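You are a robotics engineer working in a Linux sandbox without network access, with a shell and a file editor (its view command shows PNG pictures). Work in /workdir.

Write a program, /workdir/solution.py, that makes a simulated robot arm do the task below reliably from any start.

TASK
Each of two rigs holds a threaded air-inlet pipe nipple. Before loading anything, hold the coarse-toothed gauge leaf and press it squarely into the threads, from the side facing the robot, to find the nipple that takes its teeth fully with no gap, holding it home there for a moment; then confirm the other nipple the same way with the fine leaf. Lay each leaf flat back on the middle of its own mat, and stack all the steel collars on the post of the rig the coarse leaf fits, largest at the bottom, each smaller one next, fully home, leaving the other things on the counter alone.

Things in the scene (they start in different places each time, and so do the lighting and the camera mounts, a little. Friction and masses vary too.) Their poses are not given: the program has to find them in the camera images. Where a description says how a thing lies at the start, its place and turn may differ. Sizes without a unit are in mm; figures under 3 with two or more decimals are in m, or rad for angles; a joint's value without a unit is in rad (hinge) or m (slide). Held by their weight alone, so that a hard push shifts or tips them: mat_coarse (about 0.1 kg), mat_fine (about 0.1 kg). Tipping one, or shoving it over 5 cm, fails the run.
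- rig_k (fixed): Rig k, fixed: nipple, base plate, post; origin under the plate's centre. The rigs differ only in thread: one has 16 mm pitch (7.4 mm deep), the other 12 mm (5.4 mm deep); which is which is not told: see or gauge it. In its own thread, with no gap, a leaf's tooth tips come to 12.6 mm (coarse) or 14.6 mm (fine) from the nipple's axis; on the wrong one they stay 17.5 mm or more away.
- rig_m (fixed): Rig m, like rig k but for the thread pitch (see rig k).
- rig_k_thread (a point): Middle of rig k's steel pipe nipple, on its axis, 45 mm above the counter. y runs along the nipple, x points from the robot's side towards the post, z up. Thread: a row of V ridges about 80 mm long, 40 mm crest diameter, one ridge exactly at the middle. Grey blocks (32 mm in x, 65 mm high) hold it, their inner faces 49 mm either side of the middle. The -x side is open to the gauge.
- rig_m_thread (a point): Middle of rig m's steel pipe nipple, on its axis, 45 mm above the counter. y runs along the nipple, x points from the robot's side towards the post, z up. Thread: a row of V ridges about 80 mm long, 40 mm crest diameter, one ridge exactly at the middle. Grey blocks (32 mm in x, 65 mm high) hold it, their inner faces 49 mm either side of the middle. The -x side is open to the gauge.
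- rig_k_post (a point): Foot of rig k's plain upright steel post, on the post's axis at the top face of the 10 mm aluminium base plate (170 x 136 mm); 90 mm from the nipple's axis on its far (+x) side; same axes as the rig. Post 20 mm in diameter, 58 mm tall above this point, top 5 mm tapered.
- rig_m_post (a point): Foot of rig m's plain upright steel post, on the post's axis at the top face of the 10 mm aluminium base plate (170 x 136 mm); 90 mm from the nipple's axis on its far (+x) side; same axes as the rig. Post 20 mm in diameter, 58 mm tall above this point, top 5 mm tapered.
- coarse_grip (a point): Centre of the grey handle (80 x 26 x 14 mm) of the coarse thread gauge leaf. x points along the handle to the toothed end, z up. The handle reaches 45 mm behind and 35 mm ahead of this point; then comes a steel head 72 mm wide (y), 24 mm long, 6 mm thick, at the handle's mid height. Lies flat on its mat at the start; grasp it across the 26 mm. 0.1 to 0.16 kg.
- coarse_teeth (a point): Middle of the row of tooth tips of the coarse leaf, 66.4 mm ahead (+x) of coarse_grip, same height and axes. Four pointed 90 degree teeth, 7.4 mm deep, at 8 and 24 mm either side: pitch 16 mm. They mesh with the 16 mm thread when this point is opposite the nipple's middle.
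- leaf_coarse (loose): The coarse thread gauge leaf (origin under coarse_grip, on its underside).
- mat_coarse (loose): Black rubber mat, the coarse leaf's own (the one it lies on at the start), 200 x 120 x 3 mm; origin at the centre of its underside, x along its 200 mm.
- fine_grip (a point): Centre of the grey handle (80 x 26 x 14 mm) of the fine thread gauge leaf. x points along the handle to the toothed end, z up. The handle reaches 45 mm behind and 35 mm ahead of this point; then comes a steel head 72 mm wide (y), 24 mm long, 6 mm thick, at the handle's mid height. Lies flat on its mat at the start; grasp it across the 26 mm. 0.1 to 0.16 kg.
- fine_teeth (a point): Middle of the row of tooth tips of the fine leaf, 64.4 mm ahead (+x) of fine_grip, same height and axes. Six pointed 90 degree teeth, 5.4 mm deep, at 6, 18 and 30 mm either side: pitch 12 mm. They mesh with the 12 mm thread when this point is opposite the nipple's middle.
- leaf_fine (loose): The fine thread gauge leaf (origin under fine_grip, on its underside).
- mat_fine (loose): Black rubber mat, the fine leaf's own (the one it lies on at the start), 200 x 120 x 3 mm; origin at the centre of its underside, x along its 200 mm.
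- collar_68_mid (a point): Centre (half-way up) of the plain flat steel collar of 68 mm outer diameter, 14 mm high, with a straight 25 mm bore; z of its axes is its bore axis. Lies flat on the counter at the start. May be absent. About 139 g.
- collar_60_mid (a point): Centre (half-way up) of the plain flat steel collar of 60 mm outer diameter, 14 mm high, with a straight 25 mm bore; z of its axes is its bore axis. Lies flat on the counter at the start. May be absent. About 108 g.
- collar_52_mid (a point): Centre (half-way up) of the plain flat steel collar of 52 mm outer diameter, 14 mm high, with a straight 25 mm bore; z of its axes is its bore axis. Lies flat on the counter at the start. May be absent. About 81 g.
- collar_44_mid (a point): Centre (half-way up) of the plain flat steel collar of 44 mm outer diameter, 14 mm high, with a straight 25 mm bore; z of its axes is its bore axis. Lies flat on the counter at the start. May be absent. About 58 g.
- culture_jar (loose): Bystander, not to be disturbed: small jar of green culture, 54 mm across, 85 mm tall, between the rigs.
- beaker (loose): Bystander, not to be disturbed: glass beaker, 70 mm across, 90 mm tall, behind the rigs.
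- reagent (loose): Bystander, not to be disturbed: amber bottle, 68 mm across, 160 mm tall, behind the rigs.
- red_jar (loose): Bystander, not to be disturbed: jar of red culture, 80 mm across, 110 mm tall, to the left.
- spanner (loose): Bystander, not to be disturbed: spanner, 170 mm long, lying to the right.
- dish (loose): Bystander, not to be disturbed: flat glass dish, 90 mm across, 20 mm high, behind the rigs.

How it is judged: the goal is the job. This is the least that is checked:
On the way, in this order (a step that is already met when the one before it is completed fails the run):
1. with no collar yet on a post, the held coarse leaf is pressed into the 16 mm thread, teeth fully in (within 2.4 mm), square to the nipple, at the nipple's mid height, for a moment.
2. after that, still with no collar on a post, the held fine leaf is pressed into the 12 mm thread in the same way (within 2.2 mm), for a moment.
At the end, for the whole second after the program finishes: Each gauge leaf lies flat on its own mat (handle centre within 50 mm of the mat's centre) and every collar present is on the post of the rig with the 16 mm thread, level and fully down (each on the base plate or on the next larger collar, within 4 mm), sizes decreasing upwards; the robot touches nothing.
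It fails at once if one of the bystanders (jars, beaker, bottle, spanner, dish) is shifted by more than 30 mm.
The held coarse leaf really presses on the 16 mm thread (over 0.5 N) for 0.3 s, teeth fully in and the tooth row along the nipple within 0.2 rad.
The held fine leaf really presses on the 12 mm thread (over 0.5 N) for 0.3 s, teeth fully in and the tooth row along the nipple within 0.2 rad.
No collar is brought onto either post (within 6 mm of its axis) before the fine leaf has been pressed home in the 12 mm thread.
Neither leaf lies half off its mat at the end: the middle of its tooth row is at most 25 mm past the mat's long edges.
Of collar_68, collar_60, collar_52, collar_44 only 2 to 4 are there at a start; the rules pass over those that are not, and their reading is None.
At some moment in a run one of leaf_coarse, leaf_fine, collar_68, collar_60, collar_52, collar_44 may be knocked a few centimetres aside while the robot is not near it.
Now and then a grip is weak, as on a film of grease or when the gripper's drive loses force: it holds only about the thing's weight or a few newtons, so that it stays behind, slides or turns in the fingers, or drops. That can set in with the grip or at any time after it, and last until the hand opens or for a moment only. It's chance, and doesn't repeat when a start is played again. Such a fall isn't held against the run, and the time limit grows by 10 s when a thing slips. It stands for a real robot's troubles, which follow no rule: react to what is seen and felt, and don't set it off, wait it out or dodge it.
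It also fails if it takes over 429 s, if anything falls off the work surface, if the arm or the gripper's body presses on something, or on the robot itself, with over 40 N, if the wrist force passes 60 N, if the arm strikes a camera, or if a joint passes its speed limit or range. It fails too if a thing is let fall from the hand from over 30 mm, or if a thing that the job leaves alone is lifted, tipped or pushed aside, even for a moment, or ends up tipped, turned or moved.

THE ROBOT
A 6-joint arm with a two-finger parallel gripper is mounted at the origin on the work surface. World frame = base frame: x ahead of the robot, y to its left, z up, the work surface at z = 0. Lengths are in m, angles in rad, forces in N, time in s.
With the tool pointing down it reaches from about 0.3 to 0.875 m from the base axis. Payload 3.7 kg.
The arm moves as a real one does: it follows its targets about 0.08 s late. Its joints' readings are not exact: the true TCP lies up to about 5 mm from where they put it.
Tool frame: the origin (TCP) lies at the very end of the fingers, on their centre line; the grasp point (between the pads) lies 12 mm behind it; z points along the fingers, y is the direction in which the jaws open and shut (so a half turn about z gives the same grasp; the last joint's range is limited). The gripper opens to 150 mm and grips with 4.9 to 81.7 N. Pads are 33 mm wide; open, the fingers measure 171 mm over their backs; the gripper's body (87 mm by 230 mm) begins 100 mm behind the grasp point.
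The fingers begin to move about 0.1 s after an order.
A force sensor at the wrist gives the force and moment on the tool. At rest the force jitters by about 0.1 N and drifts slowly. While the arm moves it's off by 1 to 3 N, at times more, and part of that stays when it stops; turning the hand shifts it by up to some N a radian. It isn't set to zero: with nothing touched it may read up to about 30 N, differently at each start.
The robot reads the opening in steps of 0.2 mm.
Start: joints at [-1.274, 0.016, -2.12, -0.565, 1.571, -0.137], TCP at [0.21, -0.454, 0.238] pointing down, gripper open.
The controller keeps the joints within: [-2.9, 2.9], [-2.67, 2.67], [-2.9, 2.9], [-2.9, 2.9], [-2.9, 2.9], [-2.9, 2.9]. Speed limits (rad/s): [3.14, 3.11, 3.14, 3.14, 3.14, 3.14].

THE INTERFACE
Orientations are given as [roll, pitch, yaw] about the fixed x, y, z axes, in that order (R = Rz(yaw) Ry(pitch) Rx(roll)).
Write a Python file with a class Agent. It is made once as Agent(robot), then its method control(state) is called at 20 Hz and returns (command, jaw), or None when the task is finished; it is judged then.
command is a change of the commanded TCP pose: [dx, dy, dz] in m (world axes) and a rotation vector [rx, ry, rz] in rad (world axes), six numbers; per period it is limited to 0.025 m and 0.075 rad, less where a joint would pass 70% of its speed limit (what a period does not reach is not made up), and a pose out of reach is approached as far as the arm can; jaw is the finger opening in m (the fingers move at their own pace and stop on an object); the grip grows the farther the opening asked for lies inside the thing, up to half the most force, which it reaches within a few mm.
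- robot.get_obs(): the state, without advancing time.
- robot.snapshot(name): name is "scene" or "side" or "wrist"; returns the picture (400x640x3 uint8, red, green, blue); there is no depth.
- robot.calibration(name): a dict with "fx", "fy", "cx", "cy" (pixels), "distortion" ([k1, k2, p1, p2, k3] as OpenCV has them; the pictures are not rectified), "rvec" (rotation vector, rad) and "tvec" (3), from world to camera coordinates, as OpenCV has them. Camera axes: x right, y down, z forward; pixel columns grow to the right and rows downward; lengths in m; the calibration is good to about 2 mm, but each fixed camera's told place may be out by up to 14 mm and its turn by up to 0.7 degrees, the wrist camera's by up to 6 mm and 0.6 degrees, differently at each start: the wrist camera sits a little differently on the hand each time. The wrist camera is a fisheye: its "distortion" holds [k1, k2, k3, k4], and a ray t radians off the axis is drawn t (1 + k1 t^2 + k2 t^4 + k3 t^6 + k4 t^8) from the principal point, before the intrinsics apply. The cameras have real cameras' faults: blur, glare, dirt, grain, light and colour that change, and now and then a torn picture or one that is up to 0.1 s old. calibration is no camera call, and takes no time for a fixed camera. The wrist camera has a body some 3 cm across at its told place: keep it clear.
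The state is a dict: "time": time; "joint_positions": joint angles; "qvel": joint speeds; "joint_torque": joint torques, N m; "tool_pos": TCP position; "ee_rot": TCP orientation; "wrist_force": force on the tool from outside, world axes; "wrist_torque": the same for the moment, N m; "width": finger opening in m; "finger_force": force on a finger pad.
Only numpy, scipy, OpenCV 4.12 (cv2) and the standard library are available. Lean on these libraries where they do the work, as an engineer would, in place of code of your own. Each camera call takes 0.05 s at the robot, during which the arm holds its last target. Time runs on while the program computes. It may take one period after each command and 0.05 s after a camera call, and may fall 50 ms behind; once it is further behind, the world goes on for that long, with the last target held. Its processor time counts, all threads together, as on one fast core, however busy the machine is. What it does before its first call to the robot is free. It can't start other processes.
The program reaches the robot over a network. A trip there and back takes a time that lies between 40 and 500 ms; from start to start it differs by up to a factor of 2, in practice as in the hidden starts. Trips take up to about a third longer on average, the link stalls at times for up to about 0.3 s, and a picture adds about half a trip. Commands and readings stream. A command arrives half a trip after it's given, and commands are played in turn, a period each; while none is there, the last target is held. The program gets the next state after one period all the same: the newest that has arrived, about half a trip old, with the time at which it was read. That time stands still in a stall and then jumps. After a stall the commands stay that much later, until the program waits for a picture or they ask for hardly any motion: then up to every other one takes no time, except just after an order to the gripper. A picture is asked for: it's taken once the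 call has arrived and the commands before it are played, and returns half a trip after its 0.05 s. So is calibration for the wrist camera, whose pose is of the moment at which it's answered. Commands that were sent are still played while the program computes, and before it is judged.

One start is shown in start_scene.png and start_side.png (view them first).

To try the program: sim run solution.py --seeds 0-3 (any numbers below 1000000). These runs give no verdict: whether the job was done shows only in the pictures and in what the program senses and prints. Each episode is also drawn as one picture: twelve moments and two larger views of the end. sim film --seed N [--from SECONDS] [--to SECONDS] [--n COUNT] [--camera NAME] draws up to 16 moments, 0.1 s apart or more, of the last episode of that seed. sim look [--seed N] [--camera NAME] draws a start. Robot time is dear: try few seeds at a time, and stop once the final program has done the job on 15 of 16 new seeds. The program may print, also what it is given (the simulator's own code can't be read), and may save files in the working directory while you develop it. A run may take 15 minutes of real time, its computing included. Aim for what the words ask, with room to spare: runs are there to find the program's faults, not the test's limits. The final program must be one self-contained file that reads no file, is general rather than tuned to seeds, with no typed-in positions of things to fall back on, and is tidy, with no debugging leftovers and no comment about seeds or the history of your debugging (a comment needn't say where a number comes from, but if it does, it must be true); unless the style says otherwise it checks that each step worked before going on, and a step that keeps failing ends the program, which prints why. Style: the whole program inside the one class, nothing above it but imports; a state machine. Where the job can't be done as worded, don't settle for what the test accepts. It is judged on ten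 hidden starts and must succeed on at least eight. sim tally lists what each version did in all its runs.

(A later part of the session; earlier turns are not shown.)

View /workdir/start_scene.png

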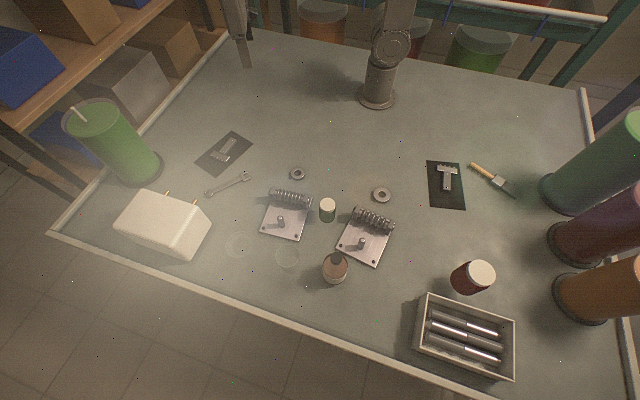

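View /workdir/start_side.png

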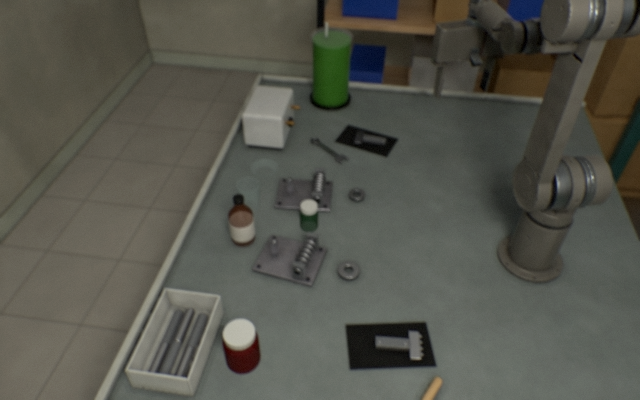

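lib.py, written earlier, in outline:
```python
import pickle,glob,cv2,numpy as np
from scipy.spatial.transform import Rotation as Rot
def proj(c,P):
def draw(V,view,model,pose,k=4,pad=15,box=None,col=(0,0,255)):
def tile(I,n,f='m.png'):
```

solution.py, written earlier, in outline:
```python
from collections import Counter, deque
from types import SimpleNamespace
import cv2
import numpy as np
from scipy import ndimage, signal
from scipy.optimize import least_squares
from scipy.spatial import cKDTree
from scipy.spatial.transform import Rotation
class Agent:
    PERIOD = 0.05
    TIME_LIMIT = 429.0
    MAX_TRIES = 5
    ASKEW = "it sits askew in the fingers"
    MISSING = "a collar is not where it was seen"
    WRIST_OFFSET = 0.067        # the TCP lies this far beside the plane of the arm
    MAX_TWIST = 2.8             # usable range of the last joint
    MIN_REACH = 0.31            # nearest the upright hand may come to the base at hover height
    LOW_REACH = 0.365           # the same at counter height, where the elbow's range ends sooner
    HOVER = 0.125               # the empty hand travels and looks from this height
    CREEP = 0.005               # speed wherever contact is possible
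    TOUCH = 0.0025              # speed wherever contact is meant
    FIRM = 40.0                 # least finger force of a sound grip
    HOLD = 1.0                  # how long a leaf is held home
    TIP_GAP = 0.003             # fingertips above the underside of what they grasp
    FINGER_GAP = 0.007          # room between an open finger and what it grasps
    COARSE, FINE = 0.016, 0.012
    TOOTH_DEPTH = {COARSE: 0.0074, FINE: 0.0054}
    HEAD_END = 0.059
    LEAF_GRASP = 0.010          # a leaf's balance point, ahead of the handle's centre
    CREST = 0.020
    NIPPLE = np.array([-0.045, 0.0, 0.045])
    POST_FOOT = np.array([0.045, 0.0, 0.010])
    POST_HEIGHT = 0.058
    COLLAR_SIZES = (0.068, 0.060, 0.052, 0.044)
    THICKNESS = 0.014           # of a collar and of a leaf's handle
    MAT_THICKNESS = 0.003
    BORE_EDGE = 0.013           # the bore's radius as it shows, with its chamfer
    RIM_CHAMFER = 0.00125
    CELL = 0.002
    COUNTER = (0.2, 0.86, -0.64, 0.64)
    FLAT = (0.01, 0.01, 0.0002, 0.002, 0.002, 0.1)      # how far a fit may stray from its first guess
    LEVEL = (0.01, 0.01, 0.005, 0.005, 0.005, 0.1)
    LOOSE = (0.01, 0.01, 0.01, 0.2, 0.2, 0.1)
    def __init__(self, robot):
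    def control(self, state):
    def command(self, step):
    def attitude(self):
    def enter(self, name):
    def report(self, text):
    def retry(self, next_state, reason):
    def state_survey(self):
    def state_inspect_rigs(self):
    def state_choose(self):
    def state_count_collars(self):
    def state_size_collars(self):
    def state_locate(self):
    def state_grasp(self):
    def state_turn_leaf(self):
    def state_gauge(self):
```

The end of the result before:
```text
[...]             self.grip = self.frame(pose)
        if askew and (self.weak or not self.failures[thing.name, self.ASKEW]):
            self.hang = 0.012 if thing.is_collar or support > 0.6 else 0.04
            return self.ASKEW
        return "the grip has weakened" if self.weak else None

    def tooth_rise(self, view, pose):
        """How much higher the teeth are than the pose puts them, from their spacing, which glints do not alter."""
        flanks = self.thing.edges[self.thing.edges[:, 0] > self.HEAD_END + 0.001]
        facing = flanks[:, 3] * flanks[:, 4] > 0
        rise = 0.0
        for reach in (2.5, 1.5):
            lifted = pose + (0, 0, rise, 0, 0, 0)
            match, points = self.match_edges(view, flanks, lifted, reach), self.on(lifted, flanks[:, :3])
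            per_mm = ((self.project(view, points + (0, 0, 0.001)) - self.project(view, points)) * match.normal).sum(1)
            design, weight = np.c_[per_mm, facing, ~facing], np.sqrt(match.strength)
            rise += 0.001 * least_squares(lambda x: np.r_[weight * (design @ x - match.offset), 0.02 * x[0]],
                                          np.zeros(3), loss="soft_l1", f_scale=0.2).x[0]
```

```bash
cd /workdir && python3 -c "
import cv2
from lib import tile
I=[]
for s in (1001,1002,1003,1004):
    im=cv2.imread('pics/film_29_%d.png'%s)
    for a in (im[0:225,0:300],im[450:675,900:1200]):
        o=cv2.resize(a,None,fx=3,fy=3,interpolation=cv2.INTER_CUBIC)[60:600]; cv2.putText(o,str(s),(5,25),0,.8,(0,255,255),2); I.append(o)
tile(I,2)
"
```

View /workdir/m.png

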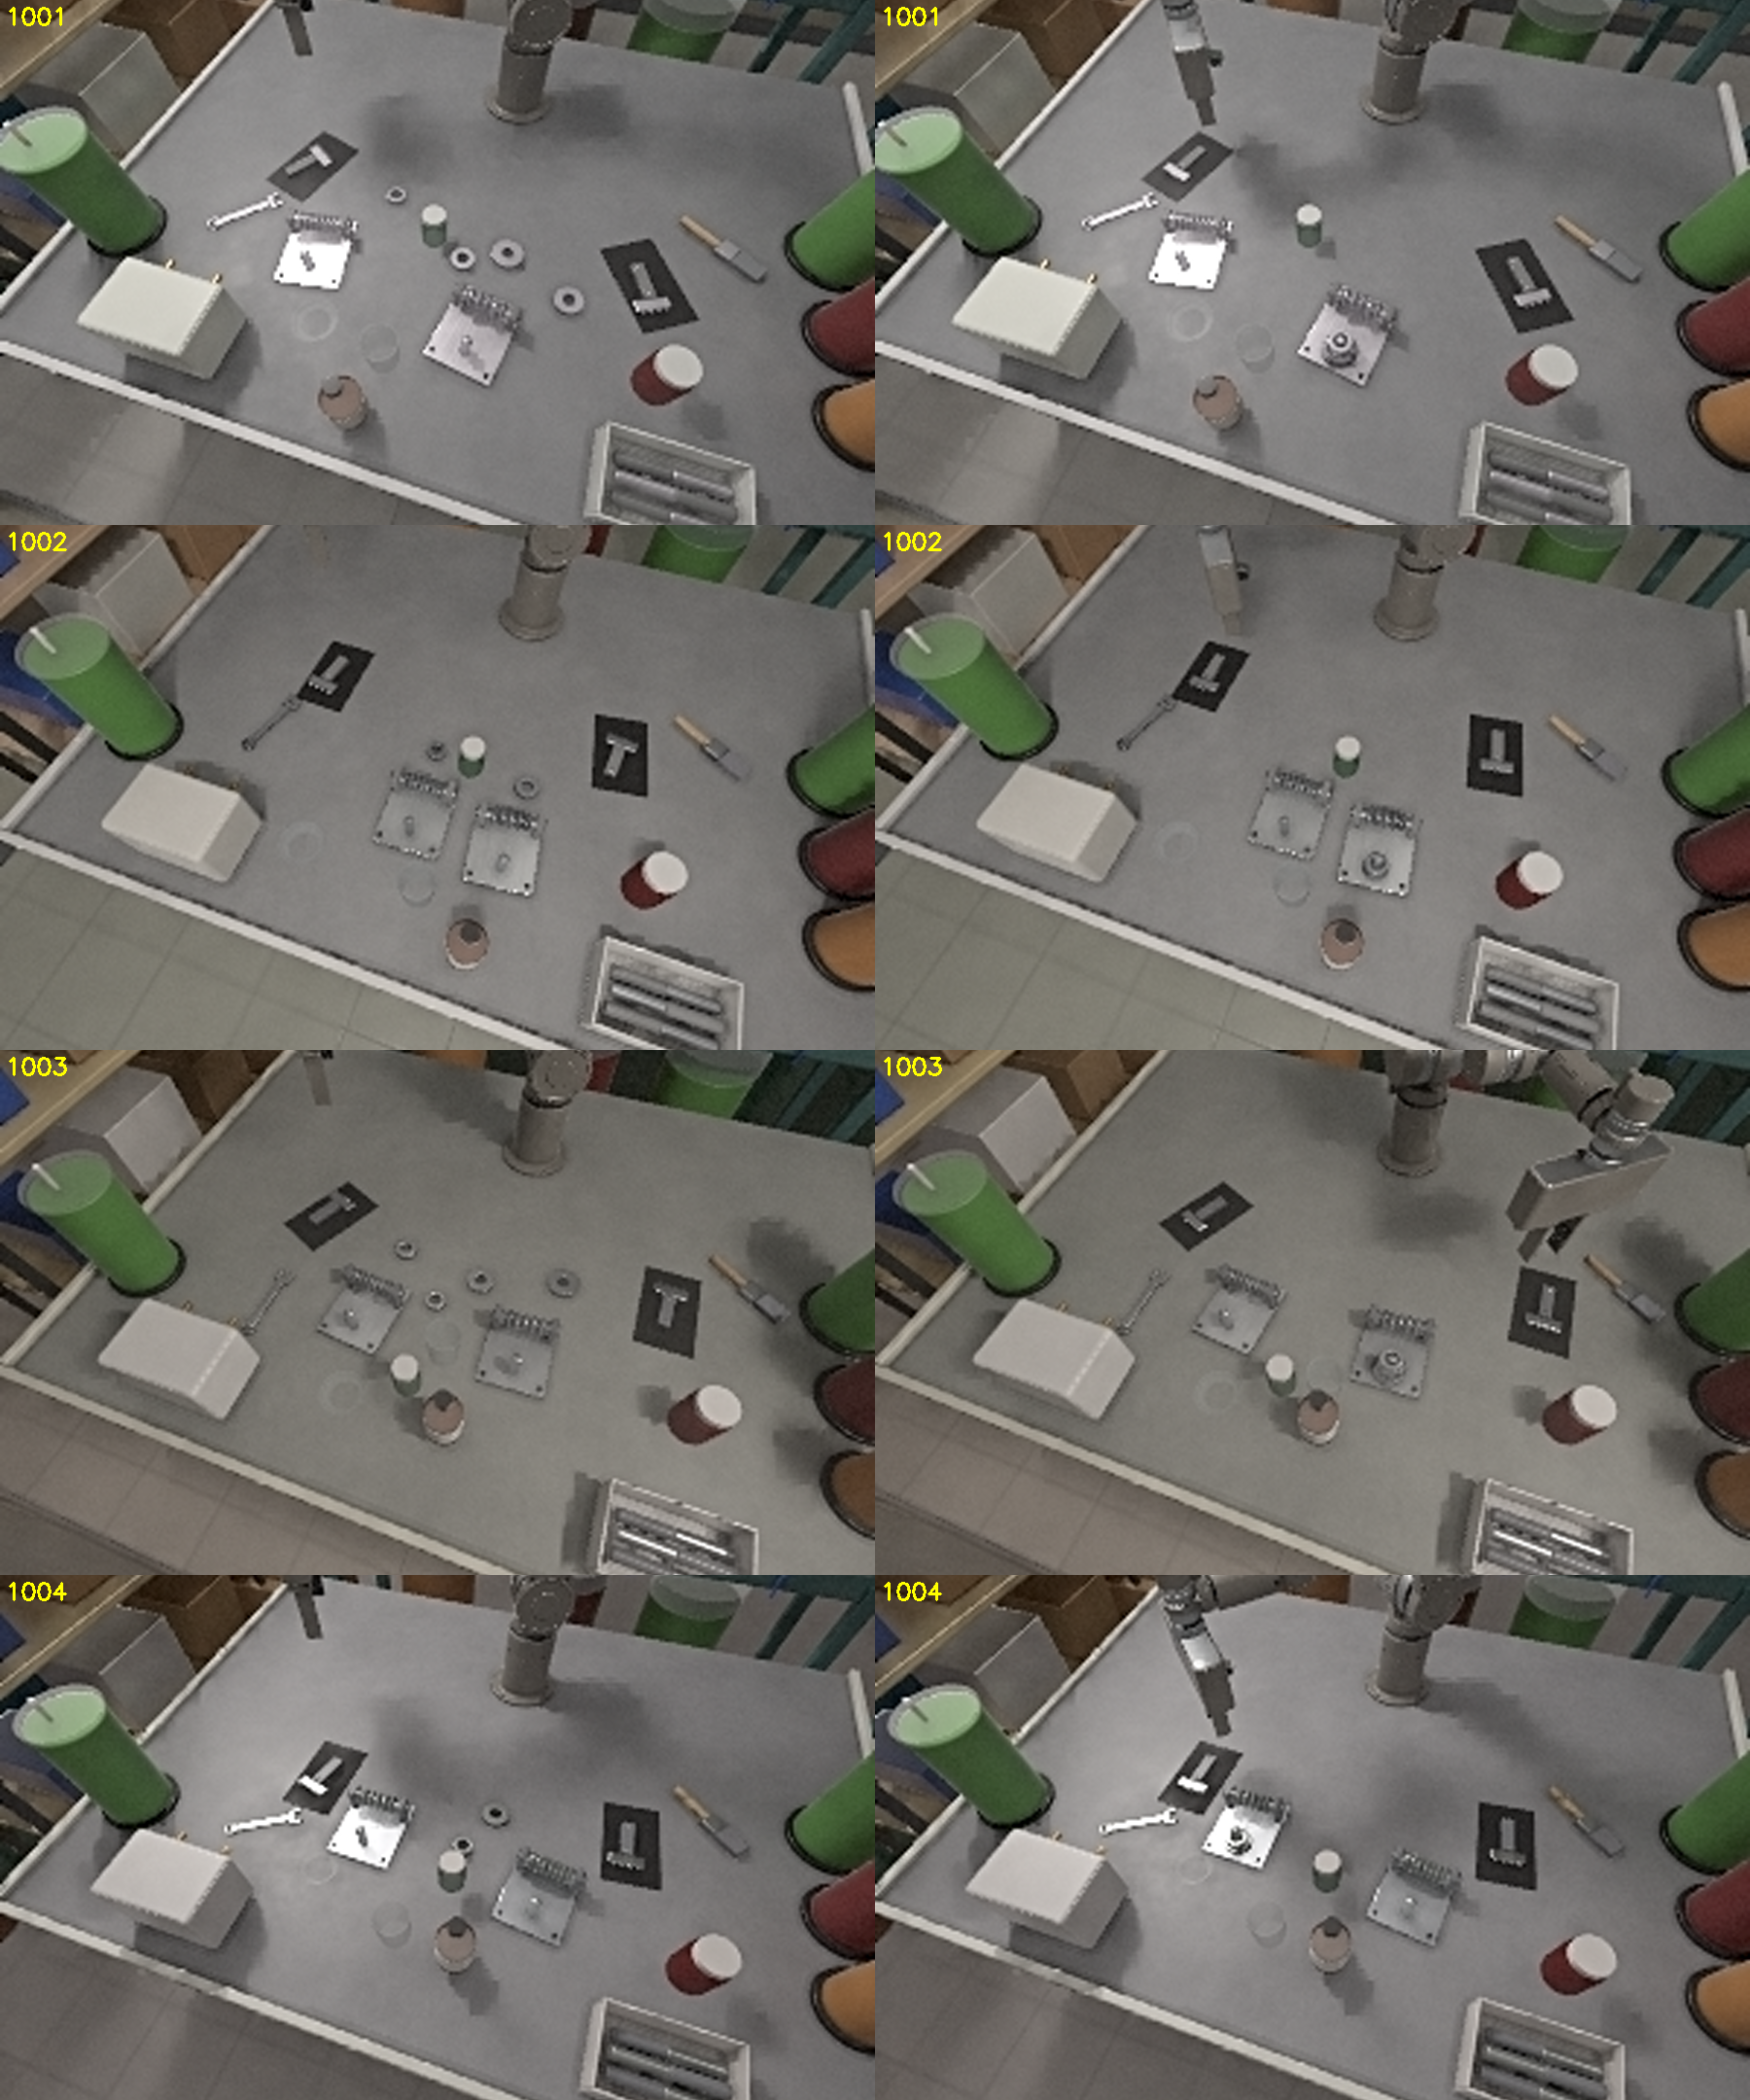

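```bash
cd /workdir && cat lib.py; cat ed.py; ls sv; python3 -c "
import pickle,numpy as np,glob
np.set_printoptions(precision=3,suppress=True)
for t in '2803929 2803335 2799585 2797523'.split():
    d=pickle.load(open('r/%s.pkl'%t,'rb'))
    print(t,[r.pose[[0,1,5]] for r in d['rigs']],[b[0][:2] for b in d['by']],len(d['collars']))
    print([(round(a),b) for a,b in d['names']])
"; sed -n 945,1000p solution.py
```

```bash
cd /workdir && sim film --seed 1003 --from 170 --to 320 --n 16 --camera scene
```

```text
import pickle,glob,cv2,numpy as np
from scipy.spatial.transform import Rotation as Rot
np.set_printoptions(precision=4,suppress=True,linewidth=160)
def proj(c,P):
    X=P@Rot.from_rotvec(c['rvec']).as_matrix().T+c['tvec']
    r=np.hypot(X[...,0],X[...,1])+1e-12; t=np.arctan2(r,X[...,2]); k=c['distortion']
    d=t*(1+k[0]*t**2+k[1]*t**4+k[2]*t**6+k[3]*t**8)/r
    return np.stack([c['fx']*X[...,0]*d+c['cx'],c['fy']*X[...,1]*d+c['cy']],-1)
def draw(V,view,model,pose,k=4,pad=15,box=None,col=(0,0,255)):
    uv=V.project(view,V.apply(V.frame(pose),model[:,:3]))
    if box is None:
        x0,y0=np.maximum(uv.min(0)-pad,0).astype(int);x1,y1=(uv.max(0)+pad).astype(int)
    else: x0,y0,x1,y1=box
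    g=view.image/np.median(view.image[:300])*.35
    im=cv2.resize((255*g.clip(0,1)[y0:y1,x0:x1,::-1]**.6).astype('u1'),None,fx=k,fy=k,interpolation=cv2.INTER_CUBIC)
    for u in uv: cv2.circle(im,tuple((((u-[x0,y0]+.5)*k-.5)*8).astype(int).tolist()),8,col,-1,cv2.LINE_AA,3)
    return im
def tile(I,n,f='m.png'):
    h=max(i.shape[0] for i in I);w=max(i.shape[1] for i in I)
    o=np.zeros((h*((len(I)+n-1)//n),w*n,3),'u1')
    for j,i in enumerate(I): o[j//n*h:j//n*h+i.shape[0],j%n*w:j%n*w+i.shape[1]]=i
    cv2.imwrite(f,o)
def load(V,f):
    log,sh=pickle.load(open(f,'rb'))
    W=[s for s in sh if s[0]=='wrist']
    op=[s for s in W if s[3]['width']>.149]
    m=np.median([s[1]/np.median(s[1][:230])*110 for s in op],0)
    o=W[0][3];T=V.frame(np.r_[o['tool_pos'],o['ee_rot']])
    v=V.make_view(m,W[0][2],T); v.to_camera=v.to_camera@T; v.clear[:]=1
    p,q=V.fit([v],V.pad_model(.15),np.zeros(6),[.004]*3+[.005]*3,(10,6,3,1.5,1.5))
    he=v.to_camera@V.frame(p)
    out=[]
    for n,im,c,o in W:
        T=V.frame(np.r_[o['tool_pos'],o['ee_rot']]); w=V.make_view(im,c,T); w.to_camera=he@np.linalg.inv(T); w.he0=v.to_camera; w.he=he; w.obs=o
        for s in (1,-1):
            P=np.array([(x*hx,s*(o['width']/2+y),z) for x in(1,-1) for y in (-.003,.014) for z,hx in((.003,.02),(-.11,.027))])
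            cv2.fillConvexPoly(w.clear,cv2.convexHull(V.project(w,V.apply(T,P)).astype('i4')),0)
        out.append(w)
    return out,[V.make_view(s[1],s[2]) for s in sh if s[0] in('scene','side')],p,q,log
import re
s=open('solution.py').read()
def rep(a,b,n=1):
    global s
    assert s.count(a)==n,(s.count(a),a)
    s=s.replace(a,b)
def func(name,new):
    global s
    m=re.search(r'    def %s\(.*?(?=\n    (def |@|# ---))'%name,s,re.S); s=s[:m.start()]+new.strip('\n')+'\n'+s[m.end():]
def save(): open('solution.py','w').write(s); open('dev.py','w').write(s+open('devtail.py').read())
3421969.pkl
3422040.pkl
3422564.pkl
3422749.pkl
2803929 [array([0.581, 0.106, 0.051]), array([ 0.597, -0.222, -0.099])] [array([ 0.719, -0.076]), array([0.775, 0.025]), array([0.62 , 0.465])] 4
[(0, 'survey'), (12, 'inspect_rigs'), (20, 'choose'), (20, 'locate'), (24, 'grasp'), (35, 'gauge'), (56, 'set_down'), (67, 'choose'), (68, 'locate'), (72, 'grasp'), (84, 'gauge'), (104, 'set_down'), (115, 'choose'), (116, 'size_collars'), (130, 'choose'), (130, 'locate'), (132, 'grasp'), (142, 'stack'), (160, 'choose'), (160, 'locate'), (162, 'grasp'), (171, 'stack'), (189, 'choose'), (189, 'locate'), (192, 'grasp'), (201, 'stack'), (219, 'choose'), (219, 'locate'), (221, 'grasp'), (231, 'stack'), (245, 'choose'), (245, 'final_check'), (264, 'done')]
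2803335 [array([ 0.592, -0.307,  0.16 ]), array([ 0.672,  0.06 , -0.176])] [array([ 0.482, -0.082]), array([ 0.89, -0.1 ]), array([0.68 , 0.415])] 4
[(0, 'survey'), (11, 'inspect_rigs'), (19, 'choose'), (19, 'locate'), (22, 'grasp'), (32, 'gauge'), (51, 'set_down'), (62, 'choose'), (62, 'locate'), (66, 'grasp'), (78, 'gauge'), (97, 'set_down'), (108, 'choose'), (108, 'size_collars'), (121, 'choose'), (122, 'locate'), (124, 'grasp'), (133, 'stack'), (150, 'choose'), (150, 'locate'), (152, 'grasp'), (161, 'stack'), (178, 'choose'), (178, 'locate'), (180, 'grasp'), (190, 'stack'), (207, 'choose'), (207, 'locate'), (209, 'grasp'), (218, 'stack'), (234, 'choose'), (234, 'final_check'), (256, 'done')]
2799585 [array([ 0.646, -0.085,  0.04 ]), array([0.66 , 0.103, 0.105])] [array([ 0.501, -0.016]), array([0.875, 0.105]), array([0.66 , 0.395])] 2
[(0, 'survey'), (12, 'inspect_rigs'), (19, 'choose'), (19, 'locate'), (22, 'grasp'), (31, 'gauge'), (53, 'set_down'), (69, 'choose'), (70, 'locate'), (73, 'grasp'), (84, 'gauge'), (105, 'set_down'), (118, 'choose'), (119, 'size_collars'), (126, 'choose'), (126, 'locate'), (128, 'grasp'), (137, 'stack'), (155, 'choose'), (155, 'locate'), (157, 'grasp'), (167, 'stack'), (185, 'choose'), (185, 'final_check'), (202, 'choose'), (202, 'locate'), (203, 'grasp'), (213, 'set_down'), (224, 'choose'), (225, 'final_check'), (243, 'done')]
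2797523 [array([ 0.605,  0.173, -0.124]), array([ 0.56 , -0.204, -0.013])] [array([ 0.627, -0.002]), array([0.785, 0.03 ]), array([0.675, 0.465])] 2
[(0, 'survey'), (12, 'inspect_rigs'), (20, 'choose'), (20, 'locate'), (23, 'grasp'), (33, 'gauge'), (40, 'set_down'), (61, 'locate'), (63, 'grasp'), (72, 'gauge'), (94, 'set_down'), (108, 'choose'), (109, 'locate'), (112, 'grasp'), (123, 'gauge'), (142, 'set_down'), (156, 'choose'), (157, 'size_collars'), (166, 'choose'), (167, 'locate'), (169, 'grasp'), (178, 'stack'), (198, 'choose'), (198, 'locate'), (200, 'grasp'), (209, 'stack'), (227, 'choose'), (227, 'final_check'), (246, 'done')]
                                          np.zeros(3), loss="soft_l1", f_scale=0.2).x[0]
        return rise

    def seen_on_mat(self, leaf):
        """Looks whether a leaf lies flat along the middle of its mat."""
        if not (yield from self.measure(leaf)):
            return False
        on_mat = np.linalg.inv(self.frame(leaf.mat)) @ self.frame(leaf.pose)
        handle, teeth = on_mat[:3, 3], self.apply(on_mat, self.teeth(leaf))
        return np.linalg.norm(handle[:2]) < 0.025 and abs(teeth[1]) < 0.035 and handle[2] < 0.006

    def seen_on_post(self, collar):
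        """Looks whether a collar lies around the post at the height of its seat."""
        rig = self.rig_for(self.COARSE)
        view = yield from self.look_at(self.on(rig.pose, self.POST_FOOT), self.stack_yaw)
        self.measure_rig(view, rig)
        seat, rim = self.seat(), self.rim_edges(collar.width)
        pose, support = max((self.fit([view], rim, np.r_[seat + (dx, dy, 0), 0, 0, 0], self.FLAT, (2, 1.5))
                             for dx in (-0.0015, 0.0015) for dy in (-0.0015, 0.0015)), key=lambda result: result[1])
        return support > 0.5 and self.apart(pose, seat) < 0.005

    # ------------------------------------------------------------------ edge models
    # A row is a point, the edge's direction there, and +1 / -1 / 0 for brighter / darker / either on its left.

    def pad_edges(self, opening):
        return np.vstack([self.polyline([(x, side * opening / 2, z) for x, z in
                                         ((0.015, 0.0033), (-0.0145, 0.0033), (-0.0145, 0.058))], side, 0.0015)
                          for side in (1, -1)])

    def mat_edges(self):
        x, y, z = 0.0997, 0.0597, self.MAT_THICKNESS
        return self.polyline([(x, y, z), (-x, y, z), (-x, -y, z), (x, -y, z), (x, y, z)], -1, 0.004)

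    def plate_edges(self):
        x, y, z = 0.0842, 0.067, 0.010
        bolts = [self.circle(bx, by, 0.014, 0.005, -1, 12) for bx in (-0.07, 0.07) for by in (-0.055, 0.055)]
        return np.vstack([self.polyline([(-0.015, -y, z), (x, -y, z), (x, y, z), (-0.015, y, z)], 0, 0.004),
                          self.polyline([(-0.07, y, z), (-x, y, z), (-x, -y, z), (-0.07, -y, z)], 0, 0.004), *bolts])

    def thread_edges(self, pitch):
        depth, count = self.TOOTH_DEPTH[pitch], int(0.038 / pitch)
        flanks = ((self.CREST - depth, -depth), (self.CREST, 0), (self.CREST - depth, depth))
        return np.vstack([self.polyline([self.NIPPLE + (side * r, k * pitch + y, 0.001) for r, y in flanks], 0, 0.0025)
                          for side in (1, -1) for k in range(-count, count + 1)])

    def top_edges(self):
        """The top of the post and of the two blocks."""
        corners = ((-0.016, 0.050), (0.016, 0.050), (0.016, 0.0625), (-0.016, 0.0625), (-0.016, 0.050))
        blocks = [self.polyline([(self.NIPPLE[0] + x, side * y, 0.065) for x, y in corners], 0, 0.005)
                  for side in (1, -1)]
        post = self.circle(self.POST_FOOT[0], 0, self.POST_FOOT[2] + self.POST_HEIGHT, 0.0053, count=16)
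        return np.vstack([post, *blocks])

    def leaf_edges(self, pitch):
        depth, end, z, top = self.TOOTH_DEPTH[pitch], self.HEAD_END, 0.010, self.THICKNESS
        tips = np.arange(0.5 * pitch, 0.031, pitch)
```

```text
picture: /workdir/pics/part_5_1003.png
```

View /workdir/pics/part_5_1003.png

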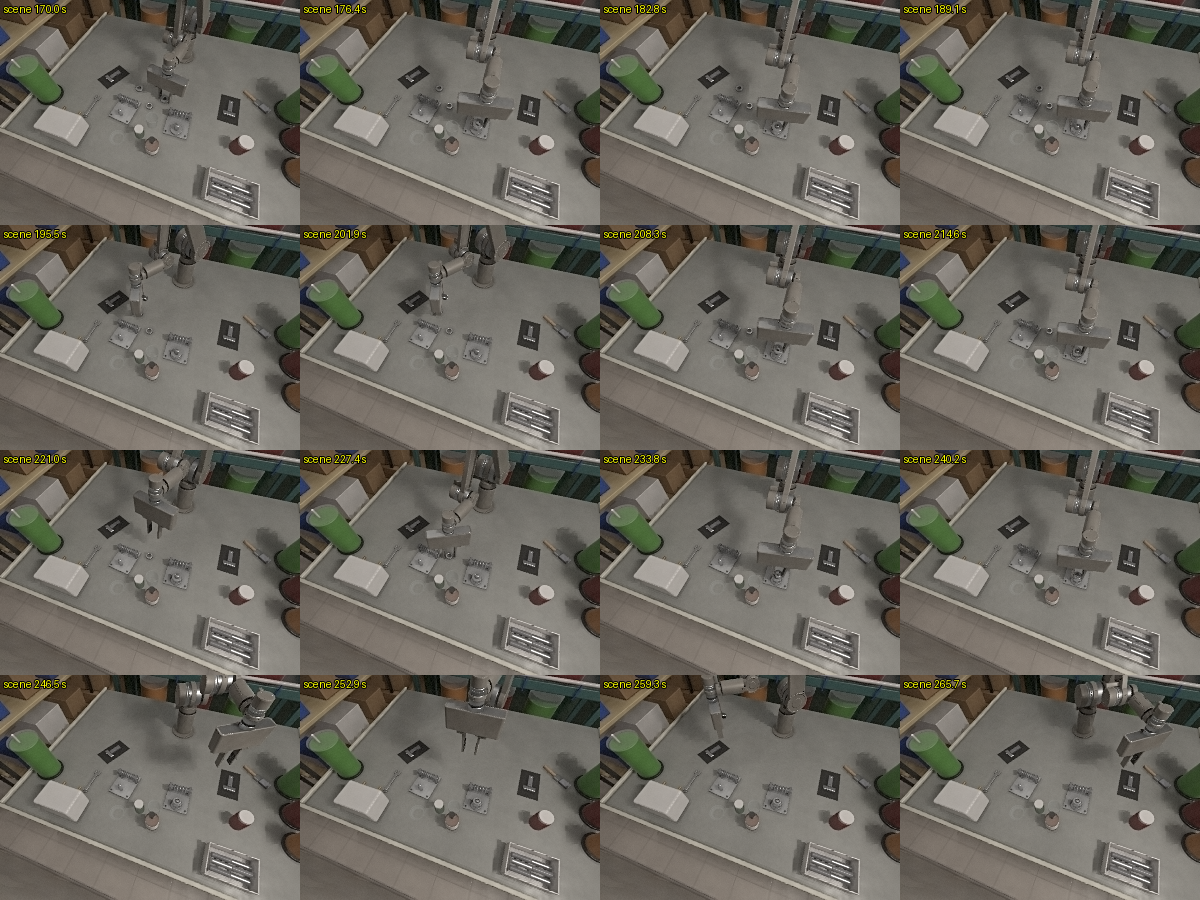

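```bash
cd /workdir && cat > ds.py <<'E'
import pickle,glob,os,cv2,numpy as np
from solution import Agent
A=Agent(None)
out={}
for f in sorted(glob.glob('r/*.pkl')):
    try: d=pickle.load(open(f,'rb'))
    except Exception as e: print(f,e); continue
    ims=d['imgs']; L=d['log']; T=np.array([l['time'] for l in L])
    def view(i):
        im,lens,fish,t,name=ims[i][:5]
        if im.ndim<3: im=cv2.imdecode(im,1)
        if not fish: return (im,lens,A.camera_frame(lens),False,None,0)
        st=L[min(np.searchsorted(T,t),len(L)-1)]
        h=A.hand(st); return (im,lens,d['he']@np.linalg.inv(h),True,h,st['width'])
    high=[i for i in range(len(ims)) if ims[i][2] and ims[i][0].dtype==np.uint8 and abs(L[min(np.searchsorted(T,ims[i][3]),len(L)-1)]['tool_pos'][2]-.25)<.003]
    print(f,len(ims),high,[r.pose[:2].round(2).tolist() for r in d['rigs']],round(T[-1]))
    rig=[i for i in range(len(ims)) if ims[i][4]=='inspect_rigs']
    out[os.path.basename(f)[:-4]]=dict(fixed=[view(0),view(1)],first=[view(i) for i in high if ims[i][3]<20][:5],last=[view(i) for i in high[-5:]],close=[view(i) for i in rig],rigs=d['rigs'],by=d['by'],leaves=d['leaves'])
pickle.dump(out,open('ds.pkl','wb'))
E
python3 ds.py
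```

```text
r/2493997.pkl 50 [2, 3, 4, 5, 6, 43, 44, 45, 46, 47] [[0.66, 0.13], [0.6, -0.15]] 256
r/2523018.pkl 18 [2, 3, 4, 5, 6] [[0.6, 0.08], [0.65, -0.11]] 111
r/2531551.pkl 21 [2, 3, 4, 5, 6] [[0.59, -0.17], [0.53, 0.1]] 148
r/2543634.pkl 46 [2, 3, 4, 5, 6, 39, 40, 41, 42, 43] [[0.63, 0.23], [0.63, -0.14]] 235
r/2553807.pkl 54 [2, 3, 4, 5, 6, 47, 48, 49, 50, 51] [[0.62, -0.14], [0.54, 0.24]] 287
r/2650278.pkl 30 [2, 3, 4, 5, 6] [[0.6, 0.08], [0.65, -0.11]] 212
r/2654511.pkl 43 [2, 3, 4, 5, 6, 36, 37, 38, 39, 40] [[0.61, -0.08], [0.64, 0.21]] 230
r/2656735.pkl 41 [2, 3, 4, 5, 6, 34, 35, 36, 37, 38] [[0.62, -0.15], [0.67, 0.08]] 238
r/2660433.pkl 42 [2, 3, 4, 5, 6, 35, 36, 37, 38, 39] [[0.59, -0.17], [0.53, 0.1]] 236
r/2722368.pkl 52 [2, 3, 4, 5, 6, 45, 46, 47, 48, 49] [[0.6, 0.08], [0.64, -0.11]] 301
r/2727252.pkl 52 [2, 3, 4, 5, 6, 45, 46, 47, 48, 49] [[0.61, 0.19], [0.62, -0.07]] 330
r/2727502.pkl 53 [2, 3, 4, 5, 6, 46, 47, 48, 49, 50] [[0.66, -0.08], [0.52, 0.18]] 307
r/2797523.pkl 42 [2, 3, 4, 5, 6, 7, 35, 36, 37, 38, 39] [[0.61, 0.17], [0.56, -0.2]] 246
r/2799585.pkl 48 [2, 3, 4, 5, 6, 7, 31, 32, 33, 34, 35, 41, 42, 43, 44, 45] [[0.65, -0.08], [0.66, 0.1]] 243
r/2803335.pkl 48 [2, 3, 4, 5, 6, 7, 40, 41, 42, 43, 44] [[0.59, -0.31], [0.67, 0.06]] 256
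r/2803929.pkl 47 [2, 3, 4, 5, 6, 7, 40, 41, 42, 43, 44] [[0.58, 0.11], [0.6, -0.22]] 264
r/2860654.pkl 42 [2, 3, 4, 5, 6, 7] [[0.6, 0.08], [0.65, -0.11]] 300
r/2876085.pkl 57 [2, 3, 4, 5, 6, 7, 30, 31, 32, 33, 34, 50, 51, 52, 53, 54] [[0.61, 0.19], [0.62, -0.07]] 364
r/2877478.pkl 62 [2, 3, 4, 5, 6, 7, 29, 30, 31, 32, 33, 49, 50, 51, 52, 53] [[0.61, -0.27], [0.58, 0.12]] 367
r/3306428.pkl 45 [2, 3, 4, 5, 6, 7, 22, 23, 24, 25, 26, 38, 39, 40, 41, 42] [[0.6, 0.08], [0.64, -0.11]] 264
r/3306994.pkl 45 [2, 3, 4, 5, 6, 7, 22, 23, 24, 25, 26, 38, 39, 40, 41, 42] [[0.61, -0.08], [0.64, 0.21]] 264
r/3328860.pkl 49 [2, 3, 4, 5, 6, 7, 24, 25, 26, 27, 28, 42, 43, 44, 45, 46] [[0.59, -0.17], [0.53, 0.1]] 322
```

```bash
cd /workdir && cat > bk.py <<'E'
import pickle,cv2,numpy as np,sys
from solution import Agent
from lib import tile
A=Agent(None)
D=pickle.load(open('ds.pkl','rb'))
def mk(t):
    im,lens,tc,fish,h,w=t
    v=A.make_view(im,lens,tc,fish)
    if fish:
        v.hand=h; v.clear[308:]=0
        for side in (1,-1):
            A.hide(v,A.apply(h,[(x*half,side*(w/2+y),z) for x in(1,-1) for y in(-.002,.013) for z,half in((0,.019),(.11,.026))]))
    return v
def show(v):
    g=v.image/np.median(v.image[:300])*.35
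    return np.ascontiguousarray((255*g.clip(0,1)[...,::-1]**.6).astype('u1'))
if __name__=='__main__':
    I=[]
    for k in sys.argv[1:]:
        V=[mk(t) for t in D[k]['first']]
        I+=[cv2.resize(show(v)[:260,100:540],None,fx=1.4,fy=1.4,interpolation=cv2.INTER_CUBIC) for v in V[1:4]]
    tile(I,3)
E
python3 bk.py 2803929 2803335 2799585 3306428 3306994
```

View /workdir/m.png

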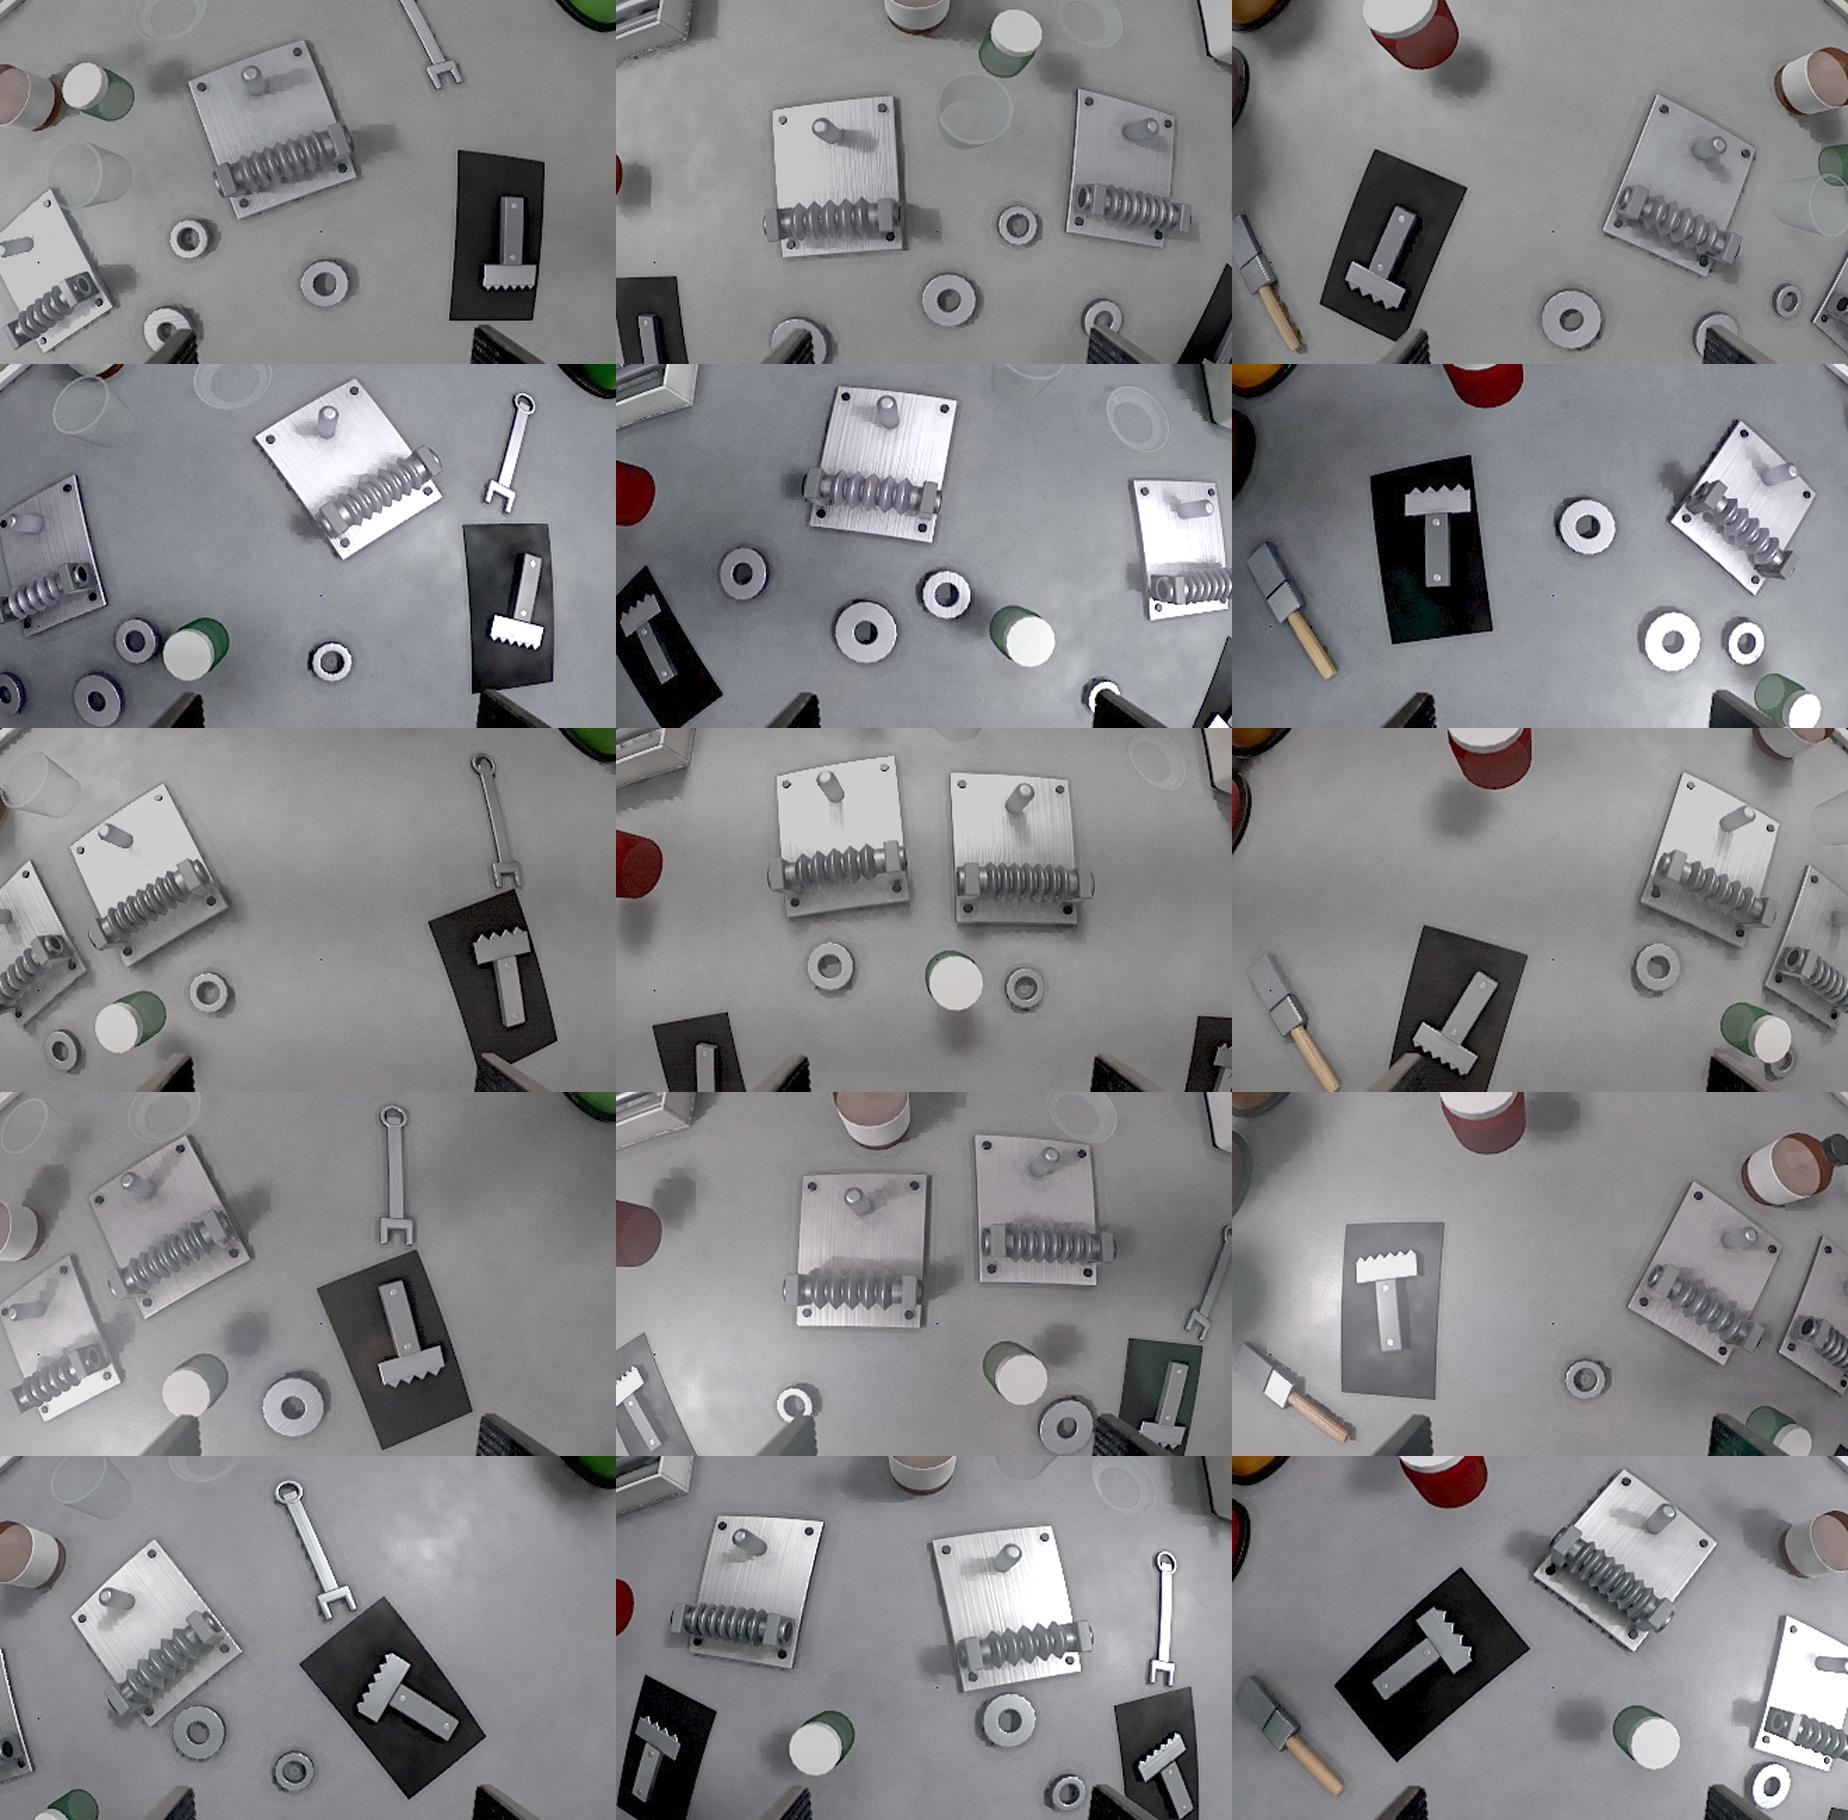

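```bash
cd /workdir && cat > df.py <<'E'
from bk import *
I=[]
for k in sys.argv[1:]:
    F=[mk(t) for t in D[k]['first']]; L=[mk(t) for t in D[k]['last']]
    print(np.linalg.inv(F[0].to_camera@F[0].hand)[:3,3])
    for f in F[1:4]:
        l=min(L,key=lambda v:np.linalg.norm(v.hand[:3,3]-f.hand[:3,3]))
        a,b=[(v.grey**.6*140).clip(0,255).astype('u1') for v in (f,l)]
        I.append(cv2.resize(np.dstack([a,a,b])[:260,100:540],None,fx=1.4,fy=1.4,interpolation=cv2.INTER_CUBIC))
tile(I,3)
E
python3 df.py 3306428 3306994 3328860 2876085 2877478
```

View /workdir/m.png

```text
[0.0772 0.0211 0.2059]
[0.0806 0.019  0.2049]
[0.0728 0.0204 0.2105]
[0.0786 0.0169 0.2062]
[0.0771 0.0208 0.2035]
```

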